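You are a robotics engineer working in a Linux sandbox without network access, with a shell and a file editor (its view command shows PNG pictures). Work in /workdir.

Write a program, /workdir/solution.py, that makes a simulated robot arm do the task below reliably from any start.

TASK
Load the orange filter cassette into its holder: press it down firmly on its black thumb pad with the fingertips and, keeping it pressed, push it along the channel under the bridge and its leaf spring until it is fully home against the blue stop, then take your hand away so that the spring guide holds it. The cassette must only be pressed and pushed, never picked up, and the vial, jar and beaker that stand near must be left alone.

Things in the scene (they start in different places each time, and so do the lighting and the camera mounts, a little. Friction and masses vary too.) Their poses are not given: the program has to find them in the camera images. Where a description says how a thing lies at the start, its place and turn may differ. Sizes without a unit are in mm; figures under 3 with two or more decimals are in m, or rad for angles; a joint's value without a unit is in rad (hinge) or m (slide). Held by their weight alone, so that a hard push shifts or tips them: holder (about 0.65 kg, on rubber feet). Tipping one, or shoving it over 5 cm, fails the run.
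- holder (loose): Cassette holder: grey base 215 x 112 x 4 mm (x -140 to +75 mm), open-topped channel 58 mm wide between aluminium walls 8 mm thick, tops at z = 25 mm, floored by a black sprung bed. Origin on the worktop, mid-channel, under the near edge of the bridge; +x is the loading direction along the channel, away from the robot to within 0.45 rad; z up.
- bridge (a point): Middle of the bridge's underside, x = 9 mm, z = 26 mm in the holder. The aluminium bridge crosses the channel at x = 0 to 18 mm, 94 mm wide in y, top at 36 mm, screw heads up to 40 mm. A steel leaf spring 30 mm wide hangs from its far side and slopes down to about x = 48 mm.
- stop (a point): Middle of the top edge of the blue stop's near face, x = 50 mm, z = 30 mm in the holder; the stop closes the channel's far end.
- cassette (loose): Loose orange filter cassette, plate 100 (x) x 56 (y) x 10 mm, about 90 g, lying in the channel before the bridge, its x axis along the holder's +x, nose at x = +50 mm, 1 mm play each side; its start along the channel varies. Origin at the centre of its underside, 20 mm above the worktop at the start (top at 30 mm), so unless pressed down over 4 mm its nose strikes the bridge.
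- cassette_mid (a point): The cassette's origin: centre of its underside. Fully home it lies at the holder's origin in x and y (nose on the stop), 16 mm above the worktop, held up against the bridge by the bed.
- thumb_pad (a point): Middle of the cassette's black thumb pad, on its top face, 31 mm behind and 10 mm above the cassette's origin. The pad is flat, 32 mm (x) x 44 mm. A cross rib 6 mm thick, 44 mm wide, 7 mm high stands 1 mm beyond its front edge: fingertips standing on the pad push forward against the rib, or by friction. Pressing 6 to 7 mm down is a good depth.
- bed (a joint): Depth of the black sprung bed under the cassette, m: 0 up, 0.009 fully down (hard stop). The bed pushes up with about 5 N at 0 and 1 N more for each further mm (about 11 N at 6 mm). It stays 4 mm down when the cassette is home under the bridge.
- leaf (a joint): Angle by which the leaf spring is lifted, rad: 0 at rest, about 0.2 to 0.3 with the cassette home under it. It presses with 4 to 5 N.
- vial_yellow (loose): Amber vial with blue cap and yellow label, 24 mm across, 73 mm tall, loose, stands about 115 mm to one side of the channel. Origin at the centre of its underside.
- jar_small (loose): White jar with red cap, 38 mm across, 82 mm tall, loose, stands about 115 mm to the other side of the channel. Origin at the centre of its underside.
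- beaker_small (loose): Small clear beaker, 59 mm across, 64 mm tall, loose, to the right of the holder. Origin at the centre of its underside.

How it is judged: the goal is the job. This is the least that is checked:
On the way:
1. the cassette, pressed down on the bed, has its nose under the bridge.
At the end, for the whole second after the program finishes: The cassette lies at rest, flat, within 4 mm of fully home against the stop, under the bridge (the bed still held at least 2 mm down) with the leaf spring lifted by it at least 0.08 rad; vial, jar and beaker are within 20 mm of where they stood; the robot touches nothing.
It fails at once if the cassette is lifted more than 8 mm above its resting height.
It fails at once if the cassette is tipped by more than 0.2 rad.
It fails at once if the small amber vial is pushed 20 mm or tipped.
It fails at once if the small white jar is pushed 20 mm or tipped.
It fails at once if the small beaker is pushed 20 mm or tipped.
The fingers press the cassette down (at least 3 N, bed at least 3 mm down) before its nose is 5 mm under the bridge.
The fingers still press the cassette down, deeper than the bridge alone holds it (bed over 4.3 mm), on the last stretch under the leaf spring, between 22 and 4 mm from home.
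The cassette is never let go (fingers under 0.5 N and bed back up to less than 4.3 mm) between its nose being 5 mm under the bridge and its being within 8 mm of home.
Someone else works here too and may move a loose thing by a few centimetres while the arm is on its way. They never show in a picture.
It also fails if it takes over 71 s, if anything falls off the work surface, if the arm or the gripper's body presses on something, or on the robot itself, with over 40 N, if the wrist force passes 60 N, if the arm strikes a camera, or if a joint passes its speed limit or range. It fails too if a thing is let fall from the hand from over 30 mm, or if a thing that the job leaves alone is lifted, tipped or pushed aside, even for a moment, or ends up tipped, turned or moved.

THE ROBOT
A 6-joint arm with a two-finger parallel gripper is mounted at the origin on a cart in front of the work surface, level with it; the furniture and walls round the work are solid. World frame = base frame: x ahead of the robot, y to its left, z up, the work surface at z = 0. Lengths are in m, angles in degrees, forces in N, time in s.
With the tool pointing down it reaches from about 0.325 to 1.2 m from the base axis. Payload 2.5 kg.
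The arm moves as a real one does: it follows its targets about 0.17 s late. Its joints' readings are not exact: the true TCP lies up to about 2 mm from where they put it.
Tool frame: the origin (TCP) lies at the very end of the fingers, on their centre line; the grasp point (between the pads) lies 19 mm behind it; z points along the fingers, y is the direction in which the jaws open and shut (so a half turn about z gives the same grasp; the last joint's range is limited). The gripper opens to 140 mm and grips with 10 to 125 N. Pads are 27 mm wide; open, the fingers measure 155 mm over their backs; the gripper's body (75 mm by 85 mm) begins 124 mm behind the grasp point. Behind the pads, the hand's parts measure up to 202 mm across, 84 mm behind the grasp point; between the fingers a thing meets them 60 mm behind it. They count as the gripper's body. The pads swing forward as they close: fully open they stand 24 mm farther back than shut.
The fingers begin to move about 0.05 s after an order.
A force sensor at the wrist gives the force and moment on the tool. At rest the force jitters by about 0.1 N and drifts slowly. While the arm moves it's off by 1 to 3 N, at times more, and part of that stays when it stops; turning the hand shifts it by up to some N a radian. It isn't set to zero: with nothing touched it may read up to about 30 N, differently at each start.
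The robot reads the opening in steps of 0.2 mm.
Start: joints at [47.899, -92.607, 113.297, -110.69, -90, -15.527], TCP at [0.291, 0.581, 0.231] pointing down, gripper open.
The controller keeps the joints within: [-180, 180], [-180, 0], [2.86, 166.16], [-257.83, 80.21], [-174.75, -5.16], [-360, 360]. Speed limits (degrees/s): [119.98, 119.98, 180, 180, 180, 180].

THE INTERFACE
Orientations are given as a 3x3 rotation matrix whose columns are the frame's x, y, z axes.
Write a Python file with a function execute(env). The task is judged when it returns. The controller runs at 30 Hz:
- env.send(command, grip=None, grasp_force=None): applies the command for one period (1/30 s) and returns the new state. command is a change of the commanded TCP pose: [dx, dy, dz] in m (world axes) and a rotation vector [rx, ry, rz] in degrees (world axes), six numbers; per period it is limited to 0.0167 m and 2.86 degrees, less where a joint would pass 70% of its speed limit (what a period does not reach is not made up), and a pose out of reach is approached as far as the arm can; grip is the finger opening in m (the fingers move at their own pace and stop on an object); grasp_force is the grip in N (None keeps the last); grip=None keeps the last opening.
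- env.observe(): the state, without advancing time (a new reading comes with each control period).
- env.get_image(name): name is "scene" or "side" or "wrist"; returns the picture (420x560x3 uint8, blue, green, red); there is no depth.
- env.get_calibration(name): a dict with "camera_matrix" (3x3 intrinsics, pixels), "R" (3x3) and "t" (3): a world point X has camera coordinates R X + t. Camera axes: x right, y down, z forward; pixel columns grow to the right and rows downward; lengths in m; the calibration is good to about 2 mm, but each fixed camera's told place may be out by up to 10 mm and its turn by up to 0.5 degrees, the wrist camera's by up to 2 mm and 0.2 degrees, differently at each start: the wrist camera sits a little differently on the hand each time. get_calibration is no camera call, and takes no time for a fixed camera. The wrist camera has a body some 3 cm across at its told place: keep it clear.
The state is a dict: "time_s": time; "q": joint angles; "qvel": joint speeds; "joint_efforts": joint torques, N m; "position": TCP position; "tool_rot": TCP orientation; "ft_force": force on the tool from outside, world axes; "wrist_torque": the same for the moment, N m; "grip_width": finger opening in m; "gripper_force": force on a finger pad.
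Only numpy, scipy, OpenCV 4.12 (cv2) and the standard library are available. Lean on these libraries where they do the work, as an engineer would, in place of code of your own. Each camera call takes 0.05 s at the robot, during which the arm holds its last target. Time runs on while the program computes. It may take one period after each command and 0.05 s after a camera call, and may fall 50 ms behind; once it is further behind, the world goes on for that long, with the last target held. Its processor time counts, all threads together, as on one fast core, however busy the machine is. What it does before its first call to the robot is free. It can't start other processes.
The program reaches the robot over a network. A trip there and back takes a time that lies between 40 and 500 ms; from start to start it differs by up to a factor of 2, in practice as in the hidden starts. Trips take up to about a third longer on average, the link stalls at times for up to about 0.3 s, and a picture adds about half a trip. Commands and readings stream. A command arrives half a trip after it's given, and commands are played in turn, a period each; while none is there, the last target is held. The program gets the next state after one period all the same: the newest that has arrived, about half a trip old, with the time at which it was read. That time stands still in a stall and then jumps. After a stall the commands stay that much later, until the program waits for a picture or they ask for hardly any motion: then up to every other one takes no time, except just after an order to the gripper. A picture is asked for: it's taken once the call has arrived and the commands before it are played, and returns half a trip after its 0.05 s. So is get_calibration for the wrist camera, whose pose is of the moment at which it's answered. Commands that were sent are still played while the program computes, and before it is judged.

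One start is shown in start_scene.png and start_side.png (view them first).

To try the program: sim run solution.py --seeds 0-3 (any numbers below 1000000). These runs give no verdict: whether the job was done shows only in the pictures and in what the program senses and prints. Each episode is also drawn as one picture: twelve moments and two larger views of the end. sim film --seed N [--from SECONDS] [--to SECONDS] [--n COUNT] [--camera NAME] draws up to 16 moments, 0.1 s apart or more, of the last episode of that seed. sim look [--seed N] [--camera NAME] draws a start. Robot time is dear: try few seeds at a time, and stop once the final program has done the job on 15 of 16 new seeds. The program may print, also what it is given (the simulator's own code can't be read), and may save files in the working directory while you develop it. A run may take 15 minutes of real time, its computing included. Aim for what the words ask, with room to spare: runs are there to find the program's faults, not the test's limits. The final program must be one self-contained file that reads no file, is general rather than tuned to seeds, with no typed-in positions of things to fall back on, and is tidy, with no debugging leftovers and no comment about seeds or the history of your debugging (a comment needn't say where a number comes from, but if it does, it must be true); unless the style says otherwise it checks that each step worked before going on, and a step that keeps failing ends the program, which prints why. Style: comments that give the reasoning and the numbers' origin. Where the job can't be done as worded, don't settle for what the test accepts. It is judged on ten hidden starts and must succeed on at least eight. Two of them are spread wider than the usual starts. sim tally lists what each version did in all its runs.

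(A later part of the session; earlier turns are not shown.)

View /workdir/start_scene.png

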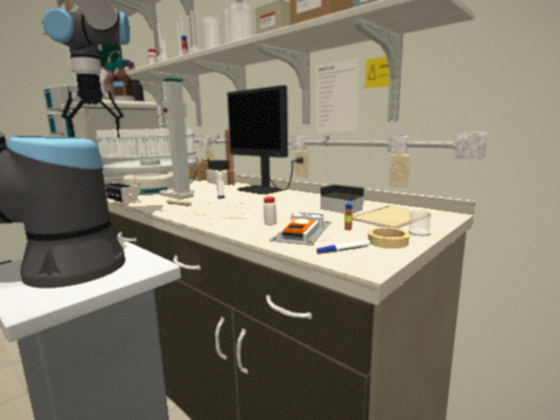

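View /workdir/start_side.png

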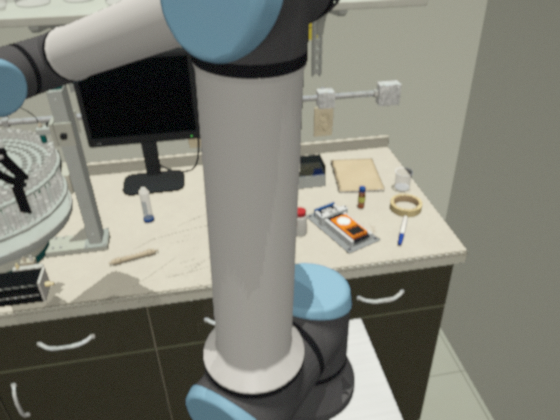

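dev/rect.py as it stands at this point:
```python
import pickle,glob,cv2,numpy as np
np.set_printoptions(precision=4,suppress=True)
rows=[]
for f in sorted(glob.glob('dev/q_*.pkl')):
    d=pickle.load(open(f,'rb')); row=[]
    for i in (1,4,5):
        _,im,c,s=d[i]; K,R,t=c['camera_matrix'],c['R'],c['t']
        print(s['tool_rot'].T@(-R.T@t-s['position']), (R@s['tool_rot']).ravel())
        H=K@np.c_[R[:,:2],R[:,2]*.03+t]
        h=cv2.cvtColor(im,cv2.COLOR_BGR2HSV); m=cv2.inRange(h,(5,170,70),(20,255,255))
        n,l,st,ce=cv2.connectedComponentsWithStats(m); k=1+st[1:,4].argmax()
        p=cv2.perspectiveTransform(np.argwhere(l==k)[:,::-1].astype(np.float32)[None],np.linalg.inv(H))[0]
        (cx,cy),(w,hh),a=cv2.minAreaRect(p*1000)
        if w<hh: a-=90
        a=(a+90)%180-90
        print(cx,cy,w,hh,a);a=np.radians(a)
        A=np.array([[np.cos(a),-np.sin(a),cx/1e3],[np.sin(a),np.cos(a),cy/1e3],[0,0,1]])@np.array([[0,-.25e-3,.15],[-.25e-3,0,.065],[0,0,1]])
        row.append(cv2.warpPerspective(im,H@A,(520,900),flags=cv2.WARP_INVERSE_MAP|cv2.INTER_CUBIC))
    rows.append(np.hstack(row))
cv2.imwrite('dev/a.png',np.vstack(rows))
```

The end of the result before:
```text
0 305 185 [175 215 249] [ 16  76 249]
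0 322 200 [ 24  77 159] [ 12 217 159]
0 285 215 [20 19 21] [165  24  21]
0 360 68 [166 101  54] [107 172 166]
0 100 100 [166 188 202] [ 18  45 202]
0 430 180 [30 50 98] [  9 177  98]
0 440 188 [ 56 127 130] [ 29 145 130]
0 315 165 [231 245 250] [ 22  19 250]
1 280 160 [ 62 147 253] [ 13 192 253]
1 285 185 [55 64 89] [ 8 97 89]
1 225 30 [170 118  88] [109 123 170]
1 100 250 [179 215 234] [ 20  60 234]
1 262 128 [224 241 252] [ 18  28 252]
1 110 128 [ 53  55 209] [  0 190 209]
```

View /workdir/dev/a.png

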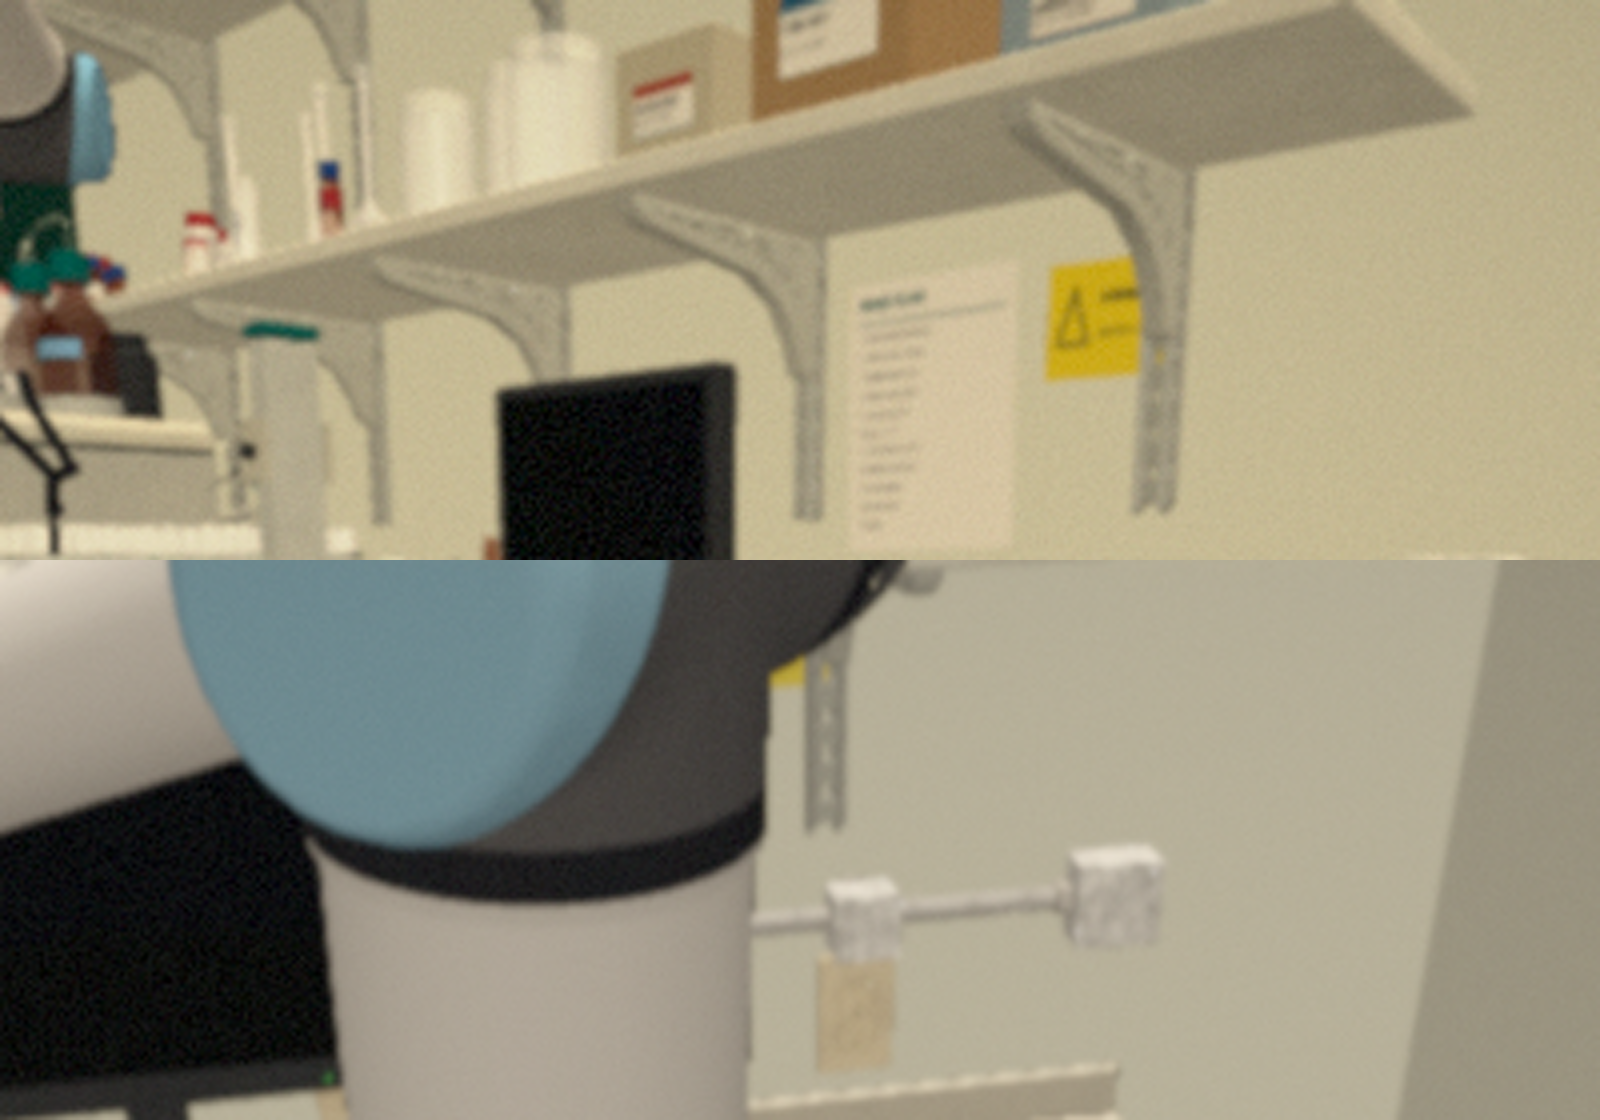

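```bash
cd /workdir; python3 -c "
import pickle,glob,cv2,numpy as np
d=pickle.load(open(sorted(glob.glob('dev/p_*.pkl'))[1],'rb'))
def pl(n,u,v,z=0,ax=2):
    c=d[n][0];R=c['R'];o=-R.T@c['t'];r=R.T@np.linalg.solve(c['camera_matrix'],[u,v,1]);return o+r*(z-o[ax])/r[ax]
b=pl('scene',468,28.5,.97,0);print(b,pl('scene',399,41,.97,0))
for u,v in [(437,1),(259,42),(160,69)]: print(pl('scene',u,v,b[2]))
"
```

```text
[ 0.97       -0.47053016  0.56704613] [ 0.97       -0.26520552  0.5695346 ]
[ 0.69411473 -0.46973115  0.56704613]
[0.6577245  0.07551122 0.56704613]
[0.66705186 0.71440801 0.56704613]
```

```bash
cd /workdir; cat > solution.py <<'E'
"""Load the filter cassette: press on its thumb pad, push it home, let go.

A fixed camera tells roughly where the cassette is.  All fine measuring is done
with the wrist camera, because the joints' errors shift it and the fingers
alike.  The shut fingers then feel for the pad, press it down by a set depth and
push along the channel, and the gap between nose and stop is checked in pictures.

Units are m, rad, N and s.  The tool always points down, with its x axis (the
wrist camera's side) along the channel, so the camera looks at bridge and stop.
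"""
from collections import namedtuple

import cv2
import numpy as np

RATE = 30
MM = 1e-3

# Geometry from the task description.
TOP_Z = 30 * MM          # top of the stop, and of the cassette before it is pressed
HOME_TOP_Z = 26 * MM     # top of the cassette when the bridge holds it
STOP_X = 50 * MM         # near face of the stop, in the holder
CASSETTE_WIDTH = 56 * MM
NOSE_TO_RIB = 64 * MM    # nose at +50, near face of the rib at -14
FINGER_HALF = 13.5 * MM  # half the width of the finger pads
PRESS_DEPTH = 6.5 * MM   # middle of the advised 6 to 7 mm

# Top face of the stop, measured in rectified wrist pictures.
STOP_LENGTH = 74 * MM
STOP_THICKNESS = 8 * MM

# The camera mount may be out by 2 mm and 0.2 degrees (1 mm at the fingertips),
# so the fingers come down this far short of the rib and still stand on the pad.
RIB_CLEARANCE = 4.5 * MM

SURVEY_Z = 0.18          # the whole holder is in view, with some 4 cm to spare
HOVER_Z = 0.07           # lowest height from which the stop is well in view
CLEAR_Z = 0.044          # 4 mm above the bridge's screws, the holder's highest part
# At survey height the wrist is level with the wall shelf, whose front edge the
# scene camera puts at about x = 0.67; the wrist reaches some 6 cm beyond the TCP.
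SURVEY_MAX_X = 0.56

PIXEL = 0.5 * MM         # size of a pixel in the rectified pictures

Frame = namedtuple("Frame", "origin yaw")          # a place and heading on the bench
Sighting = namedtuple("Sighting", "holder nose")   # nose: x of the nose in the holder


class StepFailed(Exception):
    """A step did not have the result it should have."""


def axes(yaw):
    return np.array([[np.cos(yaw), -np.sin(yaw)], [np.sin(yaw), np.cos(yaw)]])


def to_world(frame, x, y=0.0):
    return frame.origin + axes(frame.yaw) @ (x, y)


# ------------------------------------------------------------------- vision

def orange(image):
    """Saturation tells the cassette from the cream bench, in light and in shadow."""
    return cv2.inRange(cv2.cvtColor(image, cv2.COLOR_BGR2HSV), (6, 130, 50), (23, 255, 255))


def blue(image):
    """The lower bound on brightness keeps out the noisy hues of the black bed."""
    return cv2.inRange(cv2.cvtColor(image, cv2.COLOR_BGR2HSV), (98, 60, 45), (122, 255, 255))


class View:
    """A picture together with the pose of the camera that took it."""

    def __init__(self, env, name):
        self.image = env.get_image(name)
        calibration = env.get_calibration(name)
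        self.K, self.R, self.t = (np.asarray(calibration[key], float)
                                  for key in ("camera_matrix", "R", "t"))
        self.centre = -self.R.T @ self.t

    def on_plane(self, pixel, z):
        """Where a pixel's ray meets the level z, or None if it points upward."""
        ray = self.R.T @ np.linalg.solve(self.K, (*pixel, 1.0))
        if ray[2] >= 0:
            return None
        return (self.centre + ray * (z - self.centre[2]) / ray[2])[:2]

    def from_above(self, frame, z, x_range, half_width):
        """The level z drawn to scale, with the frame's x of each row and y of each column."""
        xs = np.arange(*x_range, PIXEL)
        ys = np.arange(-half_width, half_width, PIXEL)
        to_frame = np.array([[0, PIXEL, xs[0]], [PIXEL, 0, ys[0]], [0, 0, 1]])
        to_bench = np.vstack([np.c_[axes(frame.yaw), frame.origin], (0, 0, 1)])
        to_image = self.K @ np.c_[self.R[:, :2], self.R[:, 2] * z + self.t]
        picture = cv2.warpPerspective(self.image, to_image @ to_bench @ to_frame,
                                      (len(ys), len(xs)),
                                      flags=cv2.INTER_LINEAR | cv2.WARP_INVERSE_MAP)
        return picture, xs, ys


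def rough_place(view):
    """Place of the largest bright orange patch on the bench within reach, or None."""
    # Stricter than orange(): the amber vial is darker and the roll of tape paler.
    mask = cv2.inRange(cv2.cvtColor(view.image, cv2.COLOR_BGR2HSV), (6, 155, 135), (19, 255, 255))
    # From afar the pad and the white filter cut the cassette into pieces: join them.
    count, labels, _, centres = cv2.connectedComponentsWithStats(
        cv2.dilate(mask, np.ones((5, 5), np.uint8)))
    areas = np.bincount(labels[mask > 0], minlength=count)
    for label in np.argsort(-areas):
        if areas[label] < 8:
            break
        place = view.on_plane(centres[label], TOP_Z)
        if place is not None and place[0] > 0.3 and np.linalg.norm(place) < 1.0:
            return place
    return None


def stop_candidates(view):
    """A first holder frame for each blue bar of the stop's size."""
    around = Frame(view.centre[:2], 0.0)
    picture, xs, ys = view.from_above(around, TOP_Z, (-0.18, 0.22), 0.22)
    mask = cv2.morphologyEx(blue(picture), cv2.MORPH_OPEN, np.ones((5, 5), np.uint8))
    for contour in cv2.findContours(mask, cv2.RETR_EXTERNAL, cv2.CHAIN_APPROX_SIMPLE)[0]:
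        corners = cv2.boxPoints(cv2.minAreaRect(contour))[:, ::-1] * PIXEL + (xs[0], ys[0])
        short, long = sorted((corners[1] - corners[0], corners[2] - corners[1]),
                             key=np.linalg.norm)
        # A side face in view makes the bar look thicker than its top.
        if (abs(np.linalg.norm(long) - STOP_LENGTH) < 8 * MM
                and np.linalg.norm(short) < 3 * STOP_THICKNESS):
            yaw = np.arctan(-long[0] / long[1]) if long[1] else np.pi / 2   # away from the robot
            middle = Frame(around.origin + corners.mean(axis=0), yaw)
            yield Frame(to_world(middle, -STOP_X - STOP_THICKNESS / 2), yaw)


def measure_stop(view, holder):
    """Middle of the stop's near top edge in the world, or None.

    It is taken from the far edge: the near one merges with the blue face below it.
    """
    picture, xs, ys = view.from_above(holder, TOP_Z, (STOP_X - 0.01, STOP_X + 0.025), 0.046)
    mask = cv2.morphologyEx(blue(picture), cv2.MORPH_OPEN, np.ones((5, 5), np.uint8)) > 0
    columns = np.flatnonzero(mask.any(axis=0))
    if abs(len(columns) * PIXEL - STOP_LENGTH) > 8 * MM:
        return None
    far_edge = np.median([xs[mask[:, c]][-1] for c in columns]) + PIXEL / 2
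    return to_world(holder, far_edge - STOP_THICKNESS, ys[columns].mean())


def measure_cassette(view, holder, top_z):
    """x of the nose and a point (x, y) of the centre line, in the holder; or None."""
    picture, xs, ys = view.from_above(holder, top_z, (-0.145, STOP_X + 0.006), 0.04)
    mask = cv2.morphologyEx(orange(picture), cv2.MORPH_OPEN, np.ones((3, 3), np.uint8)) > 0
    right = ys[mask.argmax(axis=1)]
    left = ys[::-1][mask[:, ::-1].argmax(axis=1)]
    # Rows that the fingers or the bridge hide do not show the full width.
    whole = mask.any(axis=1) & (np.abs(left - right - CASSETTE_WIDTH) < 3.5 * MM)
    if whole.sum() * PIXEL < 20 * MM:
        return None
    middle = np.array([xs[whole].mean(), (left + right)[whole].mean() / 2])
    # The nose is read in two strips that the leaf spring (30 mm wide) leaves in view.
    off_axis = np.abs(ys - middle[1])
    strips = np.flatnonzero((off_axis > 19 * MM) & (off_axis < 25 * MM) & mask.any(axis=0))
    if len(strips) == 0:
        return None
    return np.median([xs[mask[:, c]][-1] for c in strips]) + PIXEL / 2, middle


def sight(view, top_z=TOP_Z):
    """The holder's frame and the cassette's nose in it, or None."""
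    for holder in stop_candidates(view):
        # The line from the cassette to the stop is a longer base for the heading than
        # the stop alone; each pass measures in the frame that the last one found.
        for _ in range(3):
            stop, cassette = measure_stop(view, holder), measure_cassette(view, holder, top_z)
            if stop is None or cassette is None:
                break
            nose = to_world(holder, cassette[0])
            line = stop - to_world(holder, *cassette[1])
            yaw = np.arctan2(line[1], line[0])
            holder = Frame(to_world(Frame(stop, yaw), -STOP_X), yaw)
        else:
            return Sighting(holder, (nose - holder.origin) @ axes(yaw)[:, 0])
    return None


# ------------------------------------------------------------------- motion

class Arm:
    """Keeps the commanded pose, since the readings come too late to steer by."""

    def __init__(self, env):
        self.env = env
        self.state = env.observe()
        self.position = np.array(self.state["position"], float)
        self.yaw = np.arctan2(self.state["tool_rot"][1][0], self.state["tool_rot"][0][0])

    def step(self, shift=(0.0, 0.0, 0.0), turn=0.0):
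        # Shut firmly, the two fingers brace each other and make one stiff thumb.
        self.state = self.env.send([*shift, 0.0, 0.0, np.degrees(turn)],
                                   grip=0.0, grasp_force=60.0)
        self.position = self.position + shift
        self.yaw += turn

    def move(self, xy, z, yaw=None, speed=0.2):
        """A straight, smooth move in free air at the given mean speed."""
        shift = np.array([*xy, z]) - self.position
        turn = 0.0 if yaw is None else yaw - self.yaw
        # The peak is 1.9 times the mean, well inside the limits of one period.
        duration = max(np.linalg.norm(shift) / speed, abs(turn) / 0.5, 0.6)
        u = np.linspace(0, 1, int(np.ceil(duration * RATE)) + 1)
        for share in np.diff(u ** 3 * (10 - 15 * u + 6 * u ** 2)):
            self.step(shift * share, turn * share)

    def creep(self, shift, speed, stop_if):
        """Moves at an even speed; returns True if stop_if(state) ended the move."""
        count = max(1, int(np.ceil(np.linalg.norm(shift) / speed * RATE)))
        for _ in range(count):
            self.step(np.asarray(shift) / count)
            if stop_if(self.state):
                return True
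        return False

    def pause(self):
        """Half a second is three times the arm's lag behind its targets."""
        for _ in range(RATE // 2):
            self.step()

    def look(self):
        self.pause()
        return View(self.env, "wrist")

    def force(self):
        """Mean force at rest.  Call it after look(), which waits for all commands."""
        readings = []
        for _ in range(6):
            self.step()
            readings.append(self.state["ft_force"])
        return np.mean(readings, axis=0)

    def lift(self, z):
        self.move(self.position[:2], max(z, self.position[2]), speed=0.04)


# --------------------------------------------------------------------- task

def find_from_afar(env):
    for name in ("scene", "side"):
        place = rough_place(View(env, name))
        if place is not None:
            return place
    return None


def swing_clear(arm):
    """Draws the hand in toward the base, away from the carousel and its tall post."""
    bearing = np.arctan2(arm.position[1], arm.position[0]) - 0.3
    arm.move(0.46 * axes(bearing)[:, 0], arm.position[2], yaw=bearing - 0.15)


def survey(arm, place):
    """Finds the holder from high up, re-centring on the cassette if need be."""
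    for _ in range(3):
        if place is None:
            place = find_from_afar(arm.env)
            if place is None:
                continue
        # Standing 7 cm short of the cassette keeps the fingers from hiding it.
        arm.move((np.clip(place[0] - 0.07, 0.36, SURVEY_MAX_X), place[1]), SURVEY_Z, yaw=0.0)
        view = arm.look()
        seen = sight(view)
        if seen is not None:
            return seen
        place = rough_place(view)
    raise StepFailed("the cassette and its holder were not found in the pictures")


def hover(arm, seen):
    """Looks from close by until two sightings agree: someone may move the holder."""
    for _ in range(3):
        # Over the rib, the fingers hide little of the cassette and the stop is in view.
        spot = to_world(seen.holder, seen.nose - NOSE_TO_RIB)
        if arm.position[2] > HOVER_Z + 0.02:
            # Come in from above the 82 mm jar, and get below the shelf before going on.
            arm.move((min(spot[0], SURVEY_MAX_X), spot[1]), 0.1, seen.holder.yaw, speed=0.12)
        arm.move(spot, HOVER_Z, seen.holder.yaw, speed=0.06)
        before, seen = seen, sight(arm.look())
        if seen is None:
            raise StepFailed("the holder was lost from view")
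        moved = to_world(seen.holder, seen.nose) - to_world(before.holder, before.nose)
        if np.linalg.norm(moved) < 5 * MM and abs(seen.holder.yaw - before.holder.yaw) < 0.04:
            return seen
    raise StepFailed("the holder did not stay in one place")


def press(arm, seen):
    """Feels for the pad and presses it down; returns the force reading in free air."""
    spot = to_world(seen.holder, seen.nose - NOSE_TO_RIB - RIB_CLEARANCE - FINGER_HALF)
    arm.move(spot, CLEAR_Z, seen.holder.yaw, speed=0.04)
    check_cassette_stayed(arm.look(), seen, TOP_Z)
    free = arm.force()

    track = [(arm.state["position"][2], free[2])]

    def touching(state):
        # The bed's preload makes a step of about 4 N; half of that marks the touch.
        track.append((state["position"][2], state["ft_force"][2]))
        return track[-1][1] - free[2] > 2.5

    # At 4 mm/s the arm runs on by less than the press depth before a reading arrives.
    arm.creep((0, 0, TOP_Z - 5 * MM - CLEAR_Z), 4 * MM, touching)
    for _ in range(RATE):
        if track[-1][1] - free[2] > 2.5:
            break
        arm.step()
        touching(arm.state)
    else:
        raise StepFailed("the fingers did not meet the pad")
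    touch_z = (track[-1][0] + track[-2][0]) / 2
    if abs(touch_z - TOP_Z) > 3.5 * MM:
        raise StepFailed(f"the fingers met something at z = {touch_z / MM:.1f} mm, not the pad")

    arm.move(spot, touch_z - PRESS_DEPTH, speed=6 * MM)
    view = arm.look()
    load = arm.force()[2] - free[2]
    print(f"touched at z = {touch_z / MM:.1f} mm, pressing with {load:.1f} N")
    if not 7.0 < load < 16.0:
        raise StepFailed(f"pressing takes {load:.1f} N, not the bed's 11 N or so")
    check_cassette_stayed(view, seen, TOP_Z - PRESS_DEPTH)
    return free


def check_cassette_stayed(view, seen, top_z):
    cassette = measure_cassette(view, seen.holder, top_z)
    if cassette is None or np.hypot(cassette[0] - seen.nose, cassette[1][1]) > 2.5 * MM:
        raise StepFailed("the cassette is no longer where it was seen")


def gap_to_stop(arm, top_z):
    for _ in range(2):
        seen = sight(arm.look(), top_z)
        if seen is not None:
            return STOP_X - seen.nose
    raise StepFailed("the cassette's nose and the stop are not both in view")


def push_home(arm, seen, free):
    ahead = np.r_[axes(seen.holder.yaw)[:, 0], 0.0]

    def resistance(state):
        return (free - state["ft_force"]) @ ahead

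    if arm.creep(ahead * (STOP_X - seen.nose - 8 * MM), 12 * MM, lambda s: resistance(s) > 18.0):
        raise StepFailed("the cassette jammed in the channel")
    for _ in range(4):
        gap = gap_to_stop(arm, TOP_Z - PRESS_DEPTH)
        print(f"gap to the stop {gap / MM:.1f} mm")
        if gap < 0.8 * MM:
            return
        arm.creep(ahead * (gap + 0.5 * MM), 4 * MM, lambda s: resistance(s) > 18.0)
    raise StepFailed("the cassette does not reach the stop")


def load_cassette(arm):
    place = find_from_afar(arm.env)
    swing_clear(arm)
    seen = survey(arm, place)
    seen = hover(arm, seen)
    free = press(arm, seen)
    push_home(arm, seen, free)
    arm.lift(HOVER_Z)
    print(f"released, gap {gap_to_stop(arm, HOME_TOP_Z) / MM:.1f} mm")


def execute(env):
    arm = Arm(env)
    try:
        load_cassette(arm)
    except StepFailed as reason:
        print(f"Giving up: {reason}.")
        arm.lift(HOVER_Z)
        arm.pause()
E
cat > dev/wrap.py <<'E'

# ---- dev logging
_exec=execute
def execute(env):
    import pickle,time
    class L:
        def __init__(s): s.S=[];s.I=[];s.c=np.zeros(3)
        def observe(s): return env.observe()
        def send(s,c,**k):
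            st=env.send(c,**k); s.c=s.c+np.array(c[:3]); s.S.append((s.c,st)); return st
        def get_image(s,n): s.im=env.get_image(n); return s.im
        def get_calibration(s,n):
            c=env.get_calibration(n); s.I.append((n,s.im,c,env.observe())); return c
    l=L(); p0=env.observe()['position']
    try: _exec(l)
    finally:
        f='/workdir/dev/log/%d.pkl'%int(time.time()*1000); print(f)
        pickle.dump((p0,l.S,l.I),open(f,'wb'))
E
mkdir -p dev/log
cat > dev/off.py <<'E'
import sys,pickle,glob,time; sys.path.insert(0,'/workdir')
from solution import *
class E:
    def __init__(s,im,c): s.im,s.c=im,c
    def get_image(s,n): return s.im
    def get_calibration(s,n): return s.c
def V(r): return View(E(r[1],r[2]),r[0])
if __name__=='__main__':
  for f in sorted(glob.glob('dev/q_*.pkl')):
    for r in pickle.load(open(f,'rb')):
        t=time.time(); print(r[0],rough_place(V(r)),sight(V(r)) if r[0]=='wrist' else '',round(time.time()-t,3))
E
python3 dev/off.py
```

```text
scene [0.56356255 0.01205844]  0.003
wrist [ 0.57091633 -0.00492921] Sighting(holder=Frame(origin=array([ 0.61909339, -0.02792881]), yaw=np.float64(-0.4350598791401639)), nose=np.float64(-0.006499999756840159)) 0.022
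side [0.52473089 0.00600784]  0.001
scene [0.56167332 0.01088935]  0.001
wrist [ 0.5738768 -0.005657 ] Sighting(holder=Frame(origin=array([ 0.61920928, -0.02834499]), yaw=np.float64(-0.4344817878135709)), nose=np.float64(-0.007000450310142167)) 0.007
wrist [ 0.57479098 -0.00625619] Sighting(holder=Frame(origin=array([ 0.61885956, -0.02848252]), yaw=np.float64(-0.4344024493669463)), nose=np.float64(-0.006999999999999937)) 0.007
side [0.52228149 0.00600837]  0.001
scene [0.56406507 0.00909212]  0.001
scene [0.54775992 0.09281434]  0.001
wrist [0.56851243 0.11409114] Sighting(holder=Frame(origin=array([0.62463275, 0.13854228]), yaw=np.float64(0.40688572560050984)), nose=np.float64(-0.014499999814344236)) 0.007
side [0.53822783 0.09252676]  0.001
scene [0.54521825 0.09023469]  0.001
wrist [0.56899987 0.11380162] Sighting(holder=Frame(origin=array([0.62442535, 0.13815263]), yaw=np.float64(0.40796393186713403)), nose=np.float64(-0.014499999965899794)) 0.007
wrist [0.56954706 0.11376457] Sighting(holder=Frame(origin=array([0.62414617, 0.13942707]), yaw=np.float64(0.4301833846653356)), nose=np.float64(-0.0150062689883118)) 0.007
side [0.53560675 0.08402757]  0.001
scene [0.54494279 0.09021795]  0.001
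```

```bash
cd /workdir; python3 - <<'E'
s=open('solution.py').read()
s=s.replace('''    def from_above(self''','''    def shows(self, xy, z):
        """Whether a point lies inside the picture."""
        u, v, w = self.K @ (self.R @ (*xy, z) + self.t)
        return 0 <= u / w <= self.image.shape[1] - 1 and 0 <= v / w <= self.image.shape[0] - 1

    def from_above(self''')
s=s.replace('''    picture, xs, ys = view.from_above(holder, TOP_Z, (STOP_X - 0.01''','''    # A stop cut by the picture's border would be measured off centre.
    if not all(view.shows(to_world(holder, STOP_X + STOP_THICKNESS, side * STOP_LENGTH / 2), TOP_Z)
               for side in (-1, 1)):
        return None
    picture, xs, ys = view.from_above(holder, TOP_Z, (STOP_X - 0.01''')
open('solution.py','w').write(s)
E
cat > dev/go.sh <<'E'
cd /workdir; cat solution.py dev/wrap.py > dev/run.py; sim run dev/run.py --seeds $1
E
cat > dev/plot.py <<'E'
import sys,pickle,glob; sys.path.insert(0,'/workdir'); sys.path.insert(0,'/workdir/dev')
from off import *
import matplotlib; matplotlib.use('Agg'); import matplotlib.pyplot as plt
fs=sorted(glob.glob('dev/log/*.pkl'))[-int(sys.argv[1]):]
fig,ax=plt.subplots(len(fs),2,figsize=(18,4.5*len(fs)),squeeze=False)
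for a,f in zip(ax,fs):
    p0,S,I=pickle.load(open(f,'rb'))
    t=np.array([s['time_s'] for _,s in S]);P=np.array([s['position'] for _,s in S]);F=np.array([s['ft_force'] for _,s in S])
    R=S[-1][1]['tool_rot'];k=np.flatnonzero(P[:,2]<.046)[0]; F=(F-F[k+15])@R*[-1,1,-1]; X=(P-P[k+15])@R[:,0]
    a[0].plot(t[k:],F[k:]);a[0].grid();a[0].legend(['resist','lat','up'])
    a[1].plot(t[k:],X[k:]*1e3,t[k:],P[k:,2]*1e3);a[1].grid()
plt.tight_layout();plt.savefig('dev/a.png',dpi=85)
E
bash dev/go.sh 0; python3 dev/plot.py 1
```

```text
seed 0: ran (45.28 s)
  peaks (forces smoothed over 0.04 s; joint_speed as a share of its limit): {'wrist_N': 10.55, 'joint_speed': 0.38}
  printed:
    touched at z = 29.5 mm, pressing with 10.2 N
    gap to the stop 19.5 mm
    gap to the stop 16.7 mm
    gap to the stop 17.0 mm
    gap to the stop 14.7 mm
    Giving up: the cassette does not reach the stop.
    /workdir/dev/log/1799213957160.pkl
seed 0 drawn, picture: /workdir/pics/film_5_0.png
1 run
Traceback (most recent call last):
  File "/workdir/dev/plot.py", line 3, in <module>
    import matplotlib; matplotlib.use('Agg'); import matplotlib.pyplot as plt
    ^^^^^^^^^^^^^^^^^
ModuleNotFoundError: No module named 'matplotlib'
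```

```bash
cd /workdir; cat > dev/plot.py <<'E'
import sys,pickle,glob; sys.path.insert(0,'/workdir'); sys.path.insert(0,'/workdir/dev')
from off import *
fs=sorted(glob.glob('dev/log/*.pkl'))[-int(sys.argv[1]):]
def panel(t,Y,lo,hi,step,W=900,H=400):
    im=np.full((H,W,3),255,np.uint8); x=lambda v:(v-t[0])/(t[-1]-t[0])*(W-40)+35; y=lambda v:H-10-(v-lo)/(hi-lo)*(H-20)
    for g in np.arange(lo,hi+1e-6,step): cv2.line(im,(30,int(y(g))),(W,int(y(g))),(225,)*3); cv2.putText(im,'%g'%g,(0,int(y(g))+4),0,.4,(0,0,0))
    for g in range(int(t[0])+1,int(t[-1])+1,2): cv2.line(im,(int(x(g)),0),(int(x(g)),H),(235,)*3); cv2.putText(im,str(g),(int(x(g)),H-2),0,.4,(0,0,0))
    for c,v in zip([(0,0,255),(0,160,0),(255,0,0)],Y): cv2.polylines(im,[np.c_[x(t),y(v)].astype(np.int32)],0,c,1,cv2.LINE_AA)
    return im
rows=[]
for f in fs:
    p0,S,I=pickle.load(open(f,'rb'))
    t=np.array([s['time_s'] for _,s in S]);P=np.array([s['position'] for _,s in S]);F=np.array([s['ft_force'] for _,s in S])
    R=S[-1][1]['tool_rot'];k=np.flatnonzero(P[:,2]<.046)[0]; F=(F-F[k+25])@R*[-1,1,-1]; X=(P-P[k+25])@R[:,0]
    rows.append(np.hstack([panel(t[k:],F[k:].T,-4,18,2),panel(t[k:],[X[k:]*1e3,P[k:,2]*1e3],-10,110,10)]))
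cv2.imwrite('dev/a.png',np.vstack(rows))
W=[cv2.resize(r[1][:280,160:440],None,fx=1.6,fy=1.6,interpolation=cv2.INTER_CUBIC) for r in I if r[0]=='wrist']
while len(W)%4: W.append(W[0]*0)
cv2.imwrite('dev/b.png',np.vstack([np.hstack(W[i:i+4]) for i in range(0,len(W),4)]))
E
python3 dev/plot.py 1
```

View /workdir/dev/a.png

View /workdir/dev/b.png

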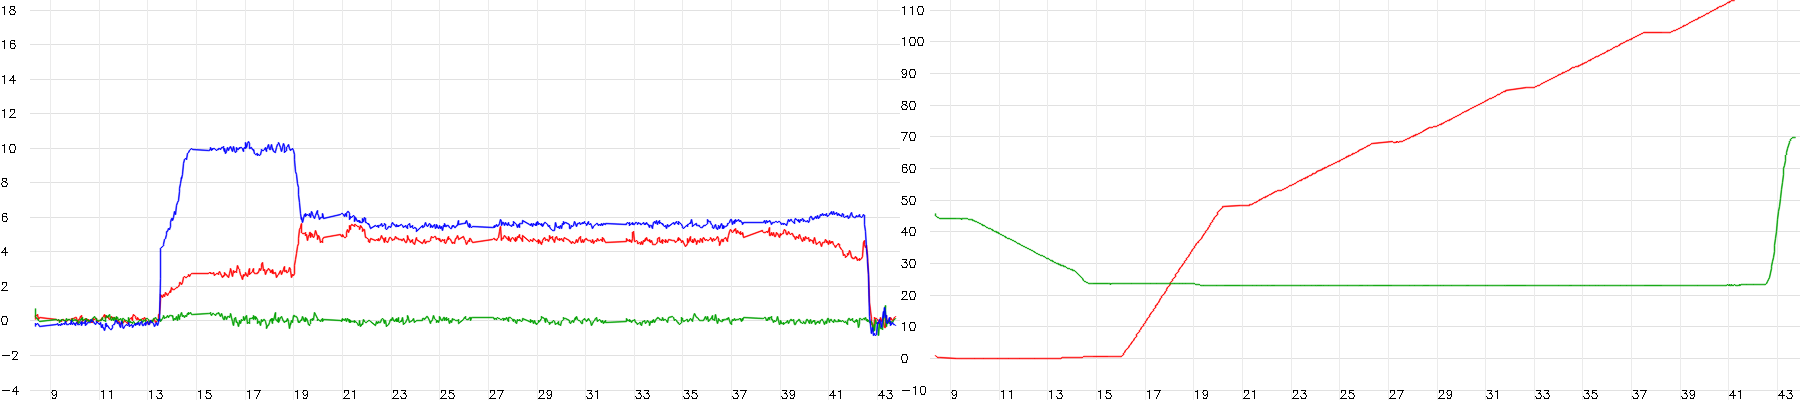

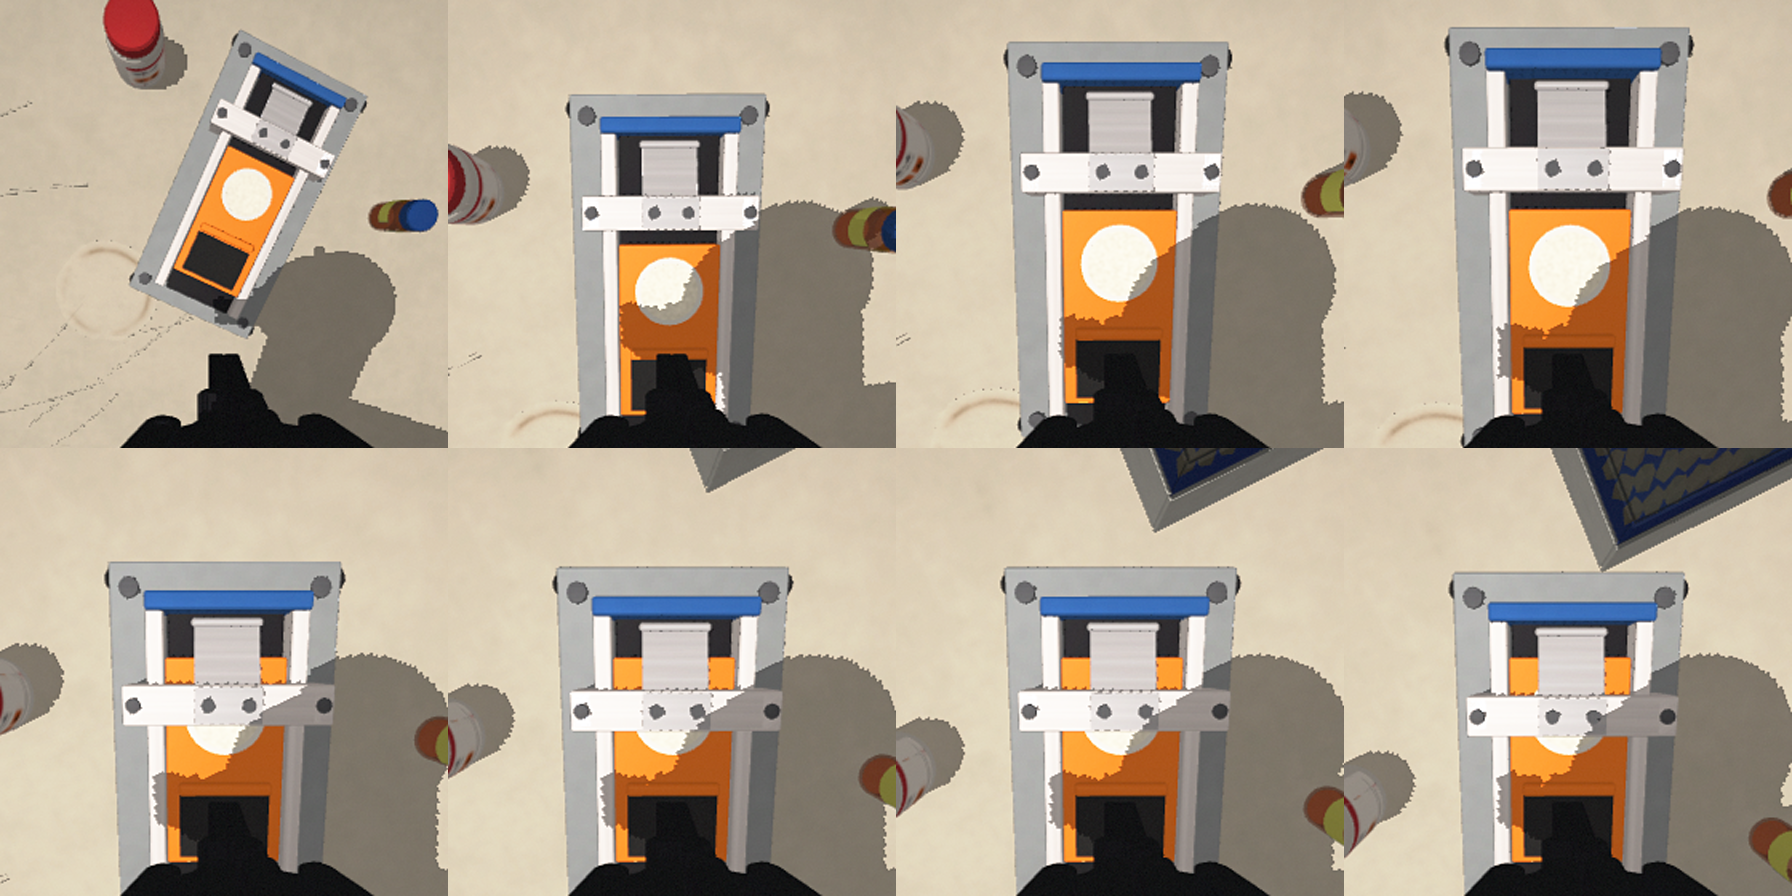

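```bash
cd /workdir; cat > dev/dump.py <<'E'
import sys,pickle,glob; sys.path.insert(0,'/workdir'); sys.path.insert(0,'/workdir/dev')
from off import *
np.set_printoptions(precision=2,suppress=True,linewidth=150)
f=sorted(glob.glob('dev/log/*.pkl'))[-int(sys.argv[1])]
p0,S,I=pickle.load(open(f,'rb'))
t=np.array([s['time_s'] for _,s in S]);P=np.array([s['position'] for _,s in S]);F=np.array([s['ft_force'] for _,s in S]);C=np.array([c for c,_ in S])+p0
R=S[-1][1]['tool_rot'];k=np.flatnonzero(P[:,2]<.046)[0]+25; F=(F-F[k-5:k+5].mean(0))@R*[-1,1,-1]; X=(P-P[k])@R[:,0];CX=(C-P[k])@R[:,0]
for r in I:
    if r[0]=='wrist':
        s=sight(V(r),r[3]['position'][2] if r[3]['position'][2]<.03 else .03)
        if s: print(round(r[3]['time_s'],1),s.holder.origin*1e3,round(np.degrees(s.holder.yaw),2),round(s.nose*1e3,1),r[3]['position']*1e3)
for i in range(k,len(t),int(sys.argv[4])):
    if float(sys.argv[2])<t[i]<float(sys.argv[3]): print('%.2f cx %.2f x %.2f cz %.2f z %.2f'%(t[i],CX[i]*1e3,X[i]*1e3,C[i,2]*1e3,P[i,2]*1e3),F[i])
E
python3 dev/dump.py 1 13 23.5 3; sim film --seed 0 --from 16 --to 44 --n 6 --camera side
```

View /workdir/pics/film_5_0.png

```text
4.6 [619.22 -27.88] -24.96 -6.5 [493.57  12.1  180.01]
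7.3 [618.9  -28.62] -24.83 -6.5 [555.29   1.9   70.02]
9.2 [618.88 -28.68] -24.82 -7.0 [538.57   8.56  44.  ]
15.5 [618.8  -28.77] -24.86 -6.5 [539.08   8.41  23.54]
20.9 [628.67 -33.54] -25.06 30.5 [582.46 -11.67  23.07]
27.1 [644.27 -40.75] -25.02 33.0 [600.59 -20.07  23.05]
32.6 [660.01 -48.04] -25.04 33.0 [616.23 -27.28  23.03]
38.2 [673.68 -54.36] -25.09 35.5 [632.08 -34.64  23.05]
13.02 cx 0.00 x 0.01 cz 29.52 z 31.39 [-0.26  0.03 -0.03]
13.16 cx 0.00 x -0.02 cz 29.12 z 30.81 [-0.1  -0.02  0.1 ]
13.22 cx 0.00 x -0.01 cz 28.72 z 30.55 [-0.    0.12  0.01]
13.35 cx 0.00 x -0.02 cz 28.32 z 30.04 [-0.09  0.04  0.07]
13.45 cx 0.00 x -0.00 cz 27.92 z 29.68 [ 0.29 -0.09  0.24]
13.53 cx 0.00 x 0.05 cz 27.65 z 29.41 [ 1.44 -0.09  4.34]
13.64 cx 0.00 x 0.19 cz 27.49 z 29.11 [1.4  0.26 4.58]
13.75 cx 0.00 x 0.26 cz 26.95 z 28.74 [1.51 0.15 5.16]
13.85 cx 0.00 x 0.25 cz 26.05 z 28.34 [1.56 0.17 5.5 ]
13.93 cx 0.00 x 0.25 cz 24.98 z 28.11 [1.57 0.28 5.83]
14.03 cx 0.00 x 0.27 cz 23.99 z 27.85 [1.74 0.24 5.99]
14.14 cx 0.00 x 0.32 cz 23.32 z 27.42 [1.79 0.02 6.33]
14.26 cx 0.00 x 0.36 cz 23.04 z 26.58 [1.91 0.29 7.14]
14.34 cx 0.00 x 0.38 cz 23.02 z 25.80 [2.19 0.25 8.13]
14.42 cx 0.00 x 0.40 cz 23.02 z 25.10 [2.17 0.2  8.66]
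14.55 cx 0.00 x 0.43 cz 23.02 z 24.11 [2.44 0.28 9.57]
14.65 cx 0.00 x 0.46 cz 23.02 z 23.71 [2.58 0.43 9.92]
14.75 cx 0.00 x 0.50 cz 23.02 z 23.59 [ 2.63  0.41 10.07]
15.49 cx 0.00 x 0.48 cz 23.02 z 23.50 [ 2.67  0.36 10.05]
15.59 cx 0.00 x 0.44 cz 23.02 z 23.47 [ 2.76  0.4  10.2 ]
15.67 cx 0.40 x 0.49 cz 23.02 z 23.51 [ 2.7   0.37 10.08]
15.79 cx 1.59 x 0.51 cz 23.02 z 23.51 [ 2.62  0.29 10.07]
15.88 cx 2.79 x 0.48 cz 23.02 z 23.51 [ 2.6   0.37 10.1 ]
15.98 cx 3.98 x 0.53 cz 23.02 z 23.49 [ 2.66  0.23 10.12]
16.09 cx 5.17 x 1.21 cz 23.02 z 23.51 [ 2.57  0.02 10.24]
16.17 cx 6.36 x 1.96 cz 23.02 z 23.51 [ 2.73  0.23 10.14]
16.27 cx 7.56 x 3.08 cz 23.02 z 23.52 [ 2.51  0.23 10.18]
16.38 cx 8.75 x 4.29 cz 23.02 z 23.54 [ 2.94  0.32 10.21]
16.48 cx 9.94 x 5.36 cz 23.02 z 23.51 [ 2.53 -0.07  9.98]
16.59 cx 11.13 x 6.63 cz 23.02 z 23.52 [2.8  0.13 9.94]
16.69 cx 12.33 x 7.76 cz 23.02 z 23.50 [ 3.14 -0.13 10.08]
16.78 cx 13.52 x 8.79 cz 23.02 z 23.51 [ 2.84 -0.03 10.14]
16.89 cx 14.71 x 10.03 cz 23.02 z 23.51 [ 2.32 -0.05 10.16]
16.98 cx 15.90 x 11.09 cz 23.02 z 23.52 [ 2.56 -0.04 10.23]
17.07 cx 17.10 x 12.06 cz 23.02 z 23.52 [ 2.54  0.28 10.21]
17.16 cx 18.29 x 13.20 cz 23.02 z 23.54 [ 2.96 -0.19 10.42]
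17.29 cx 19.48 x 14.73 cz 23.02 z 23.51 [ 2.8   0.13 10.1 ]
17.38 cx 20.67 x 15.75 cz 23.02 z 23.52 [2.67 0.15 9.84]
17.49 cx 21.87 x 17.12 cz 23.02 z 23.52 [2.67 0.03 9.85]
17.57 cx 23.06 x 18.12 cz 23.02 z 23.53 [ 3.   -0.07  9.76]
17.68 cx 24.25 x 19.43 cz 23.02 z 23.53 [ 3.19  0.01 10.06]
17.78 cx 25.45 x 20.62 cz 23.02 z 23.52 [ 2.9   0.05 10.12]
17.89 cx 26.64 x 21.89 cz 23.02 z 23.53 [ 2.84 -0.49 10.1 ]
17.99 cx 27.83 x 23.07 cz 23.02 z 23.51 [ 2.91 -0.14 10.1 ]
18.09 cx 29.02 x 24.30 cz 23.02 z 23.55 [ 2.88  0.1  10.35]
18.17 cx 30.22 x 25.17 cz 23.02 z 23.52 [ 2.7  -0.04  9.96]
18.29 cx 31.41 x 26.70 cz 23.02 z 23.54 [ 2.48 -0.   10.2 ]
18.38 cx 32.60 x 27.66 cz 23.02 z 23.51 [ 2.62 -0.14 10.48]
18.45 cx 33.79 x 28.54 cz 23.02 z 23.54 [ 2.88  0.14 10.22]
18.57 cx 34.99 x 29.97 cz 23.02 z 23.54 [ 2.93 -0.08 10.41]
18.69 cx 36.18 x 31.36 cz 23.02 z 23.54 [ 2.86 -0.05 10.04]
18.78 cx 37.37 x 32.31 cz 23.02 z 23.53 [ 2.83 -0.1  10.35]
18.88 cx 38.56 x 33.36 cz 23.02 z 23.52 [ 2.86 -0.24 10.06]
18.99 cx 39.76 x 34.73 cz 23.02 z 23.53 [ 2.59  0.26 10.02]
19.07 cx 40.95 x 35.65 cz 23.02 z 23.47 [3.47 0.21 8.8 ]
19.18 cx 42.14 x 36.58 cz 23.02 z 23.32 [ 4.43 -0.15  7.9 ]
19.27 cx 43.33 x 37.51 cz 23.02 z 23.12 [ 5.35 -0.04  6.4 ]
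19.36 cx 44.53 x 38.42 cz 23.02 z 23.06 [5.01 0.22 5.85]
19.50 cx 45.72 x 40.12 cz 23.02 z 23.07 [ 4.86 -0.09  6.39]
19.59 cx 46.91 x 41.22 cz 23.02 z 23.08 [ 4.87 -0.27  6.24]
19.68 cx 48.10 x 42.32 cz 23.02 z 23.08 [ 5.05 -0.21  6.16]
19.76 cx 48.50 x 43.19 cz 23.02 z 23.07 [4.92 0.07 6.36]
19.87 cx 48.50 x 44.47 cz 23.02 z 23.04 [4.89 0.45 6.07]
19.99 cx 48.50 x 45.99 cz 23.02 z 23.10 [ 4.64 -0.05  6.38]
20.09 cx 48.50 x 47.15 cz 23.02 z 23.07 [ 4.46 -0.06  6.12]
20.19 cx 48.50 x 47.97 cz 23.02 z 23.10 [ 4.63 -0.07  6.35]
20.95 cx 48.77 x 48.30 cz 23.02 z 23.07 [ 4.84 -0.07  6.37]
21.04 cx 49.17 x 48.31 cz 23.02 z 23.08 [4.85 0.03 6.32]
21.15 cx 49.57 x 48.31 cz 23.02 z 23.07 [ 4.81 -0.07  6.23]
21.24 cx 49.97 x 48.39 cz 23.02 z 23.07 [5.07 0.03 6.47]
21.33 cx 50.37 x 48.54 cz 23.02 z 23.00 [ 5.21 -0.16  6.16]
21.44 cx 50.77 x 48.93 cz 23.02 z 23.02 [ 5.46 -0.08  6.28]
21.51 cx 51.17 x 49.18 cz 23.02 z 23.03 [ 5.53 -0.15  5.93]
21.65 cx 51.57 x 49.72 cz 23.02 z 23.00 [ 5.42 -0.34  5.95]
21.72 cx 51.97 x 50.02 cz 23.02 z 23.02 [ 5.22 -0.14  5.96]
21.84 cx 52.37 x 50.50 cz 23.02 z 23.01 [ 5.11 -0.28  6.07]
21.93 cx 52.77 x 50.85 cz 23.02 z 23.01 [ 4.78 -0.16  6.11]
22.05 cx 53.17 x 51.43 cz 23.02 z 23.06 [ 4.67 -0.04  5.74]
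22.12 cx 53.57 x 51.65 cz 23.02 z 23.04 [ 4.47 -0.02  5.67]
22.15 cx 53.97 x 51.80 cz 23.02 z 23.02 [ 4.72 -0.1   5.51]
22.15 cx 54.37 x 51.80 cz 23.02 z 23.02 [ 4.72 -0.1   5.51]
22.45 cx 54.77 x 52.92 cz 23.02 z 23.03 [ 4.58 -0.18  5.67]
22.53 cx 55.17 x 53.06 cz 23.02 z 23.08 [ 4.62 -0.15  5.67]
22.63 cx 55.57 x 53.24 cz 23.02 z 23.05 [4.74 0.09 5.64]
22.74 cx 55.97 x 53.58 cz 23.02 z 23.03 [4.65 0.   5.83]
22.82 cx 56.37 x 53.89 cz 23.02 z 23.05 [ 4.54 -0.36  5.48]
22.95 cx 56.77 x 54.46 cz 23.02 z 23.07 [ 4.79 -0.14  5.64]
23.03 cx 57.17 x 54.73 cz 23.02 z 23.05 [ 4.71 -0.01  5.76]
23.14 cx 57.57 x 55.17 cz 23.02 z 23.04 [ 4.68 -0.09  5.72]
23.24 cx 57.97 x 55.58 cz 23.02 z 23.04 [4.73 0.11 5.75]
23.32 cx 58.37 x 55.91 cz 23.02 z 23.07 [ 4.66 -0.1   5.64]
23.43 cx 58.77 x 56.33 cz 23.02 z 23.04 [ 4.62 -0.1   5.77]
picture: /workdir/pics/part_0_0.png
```

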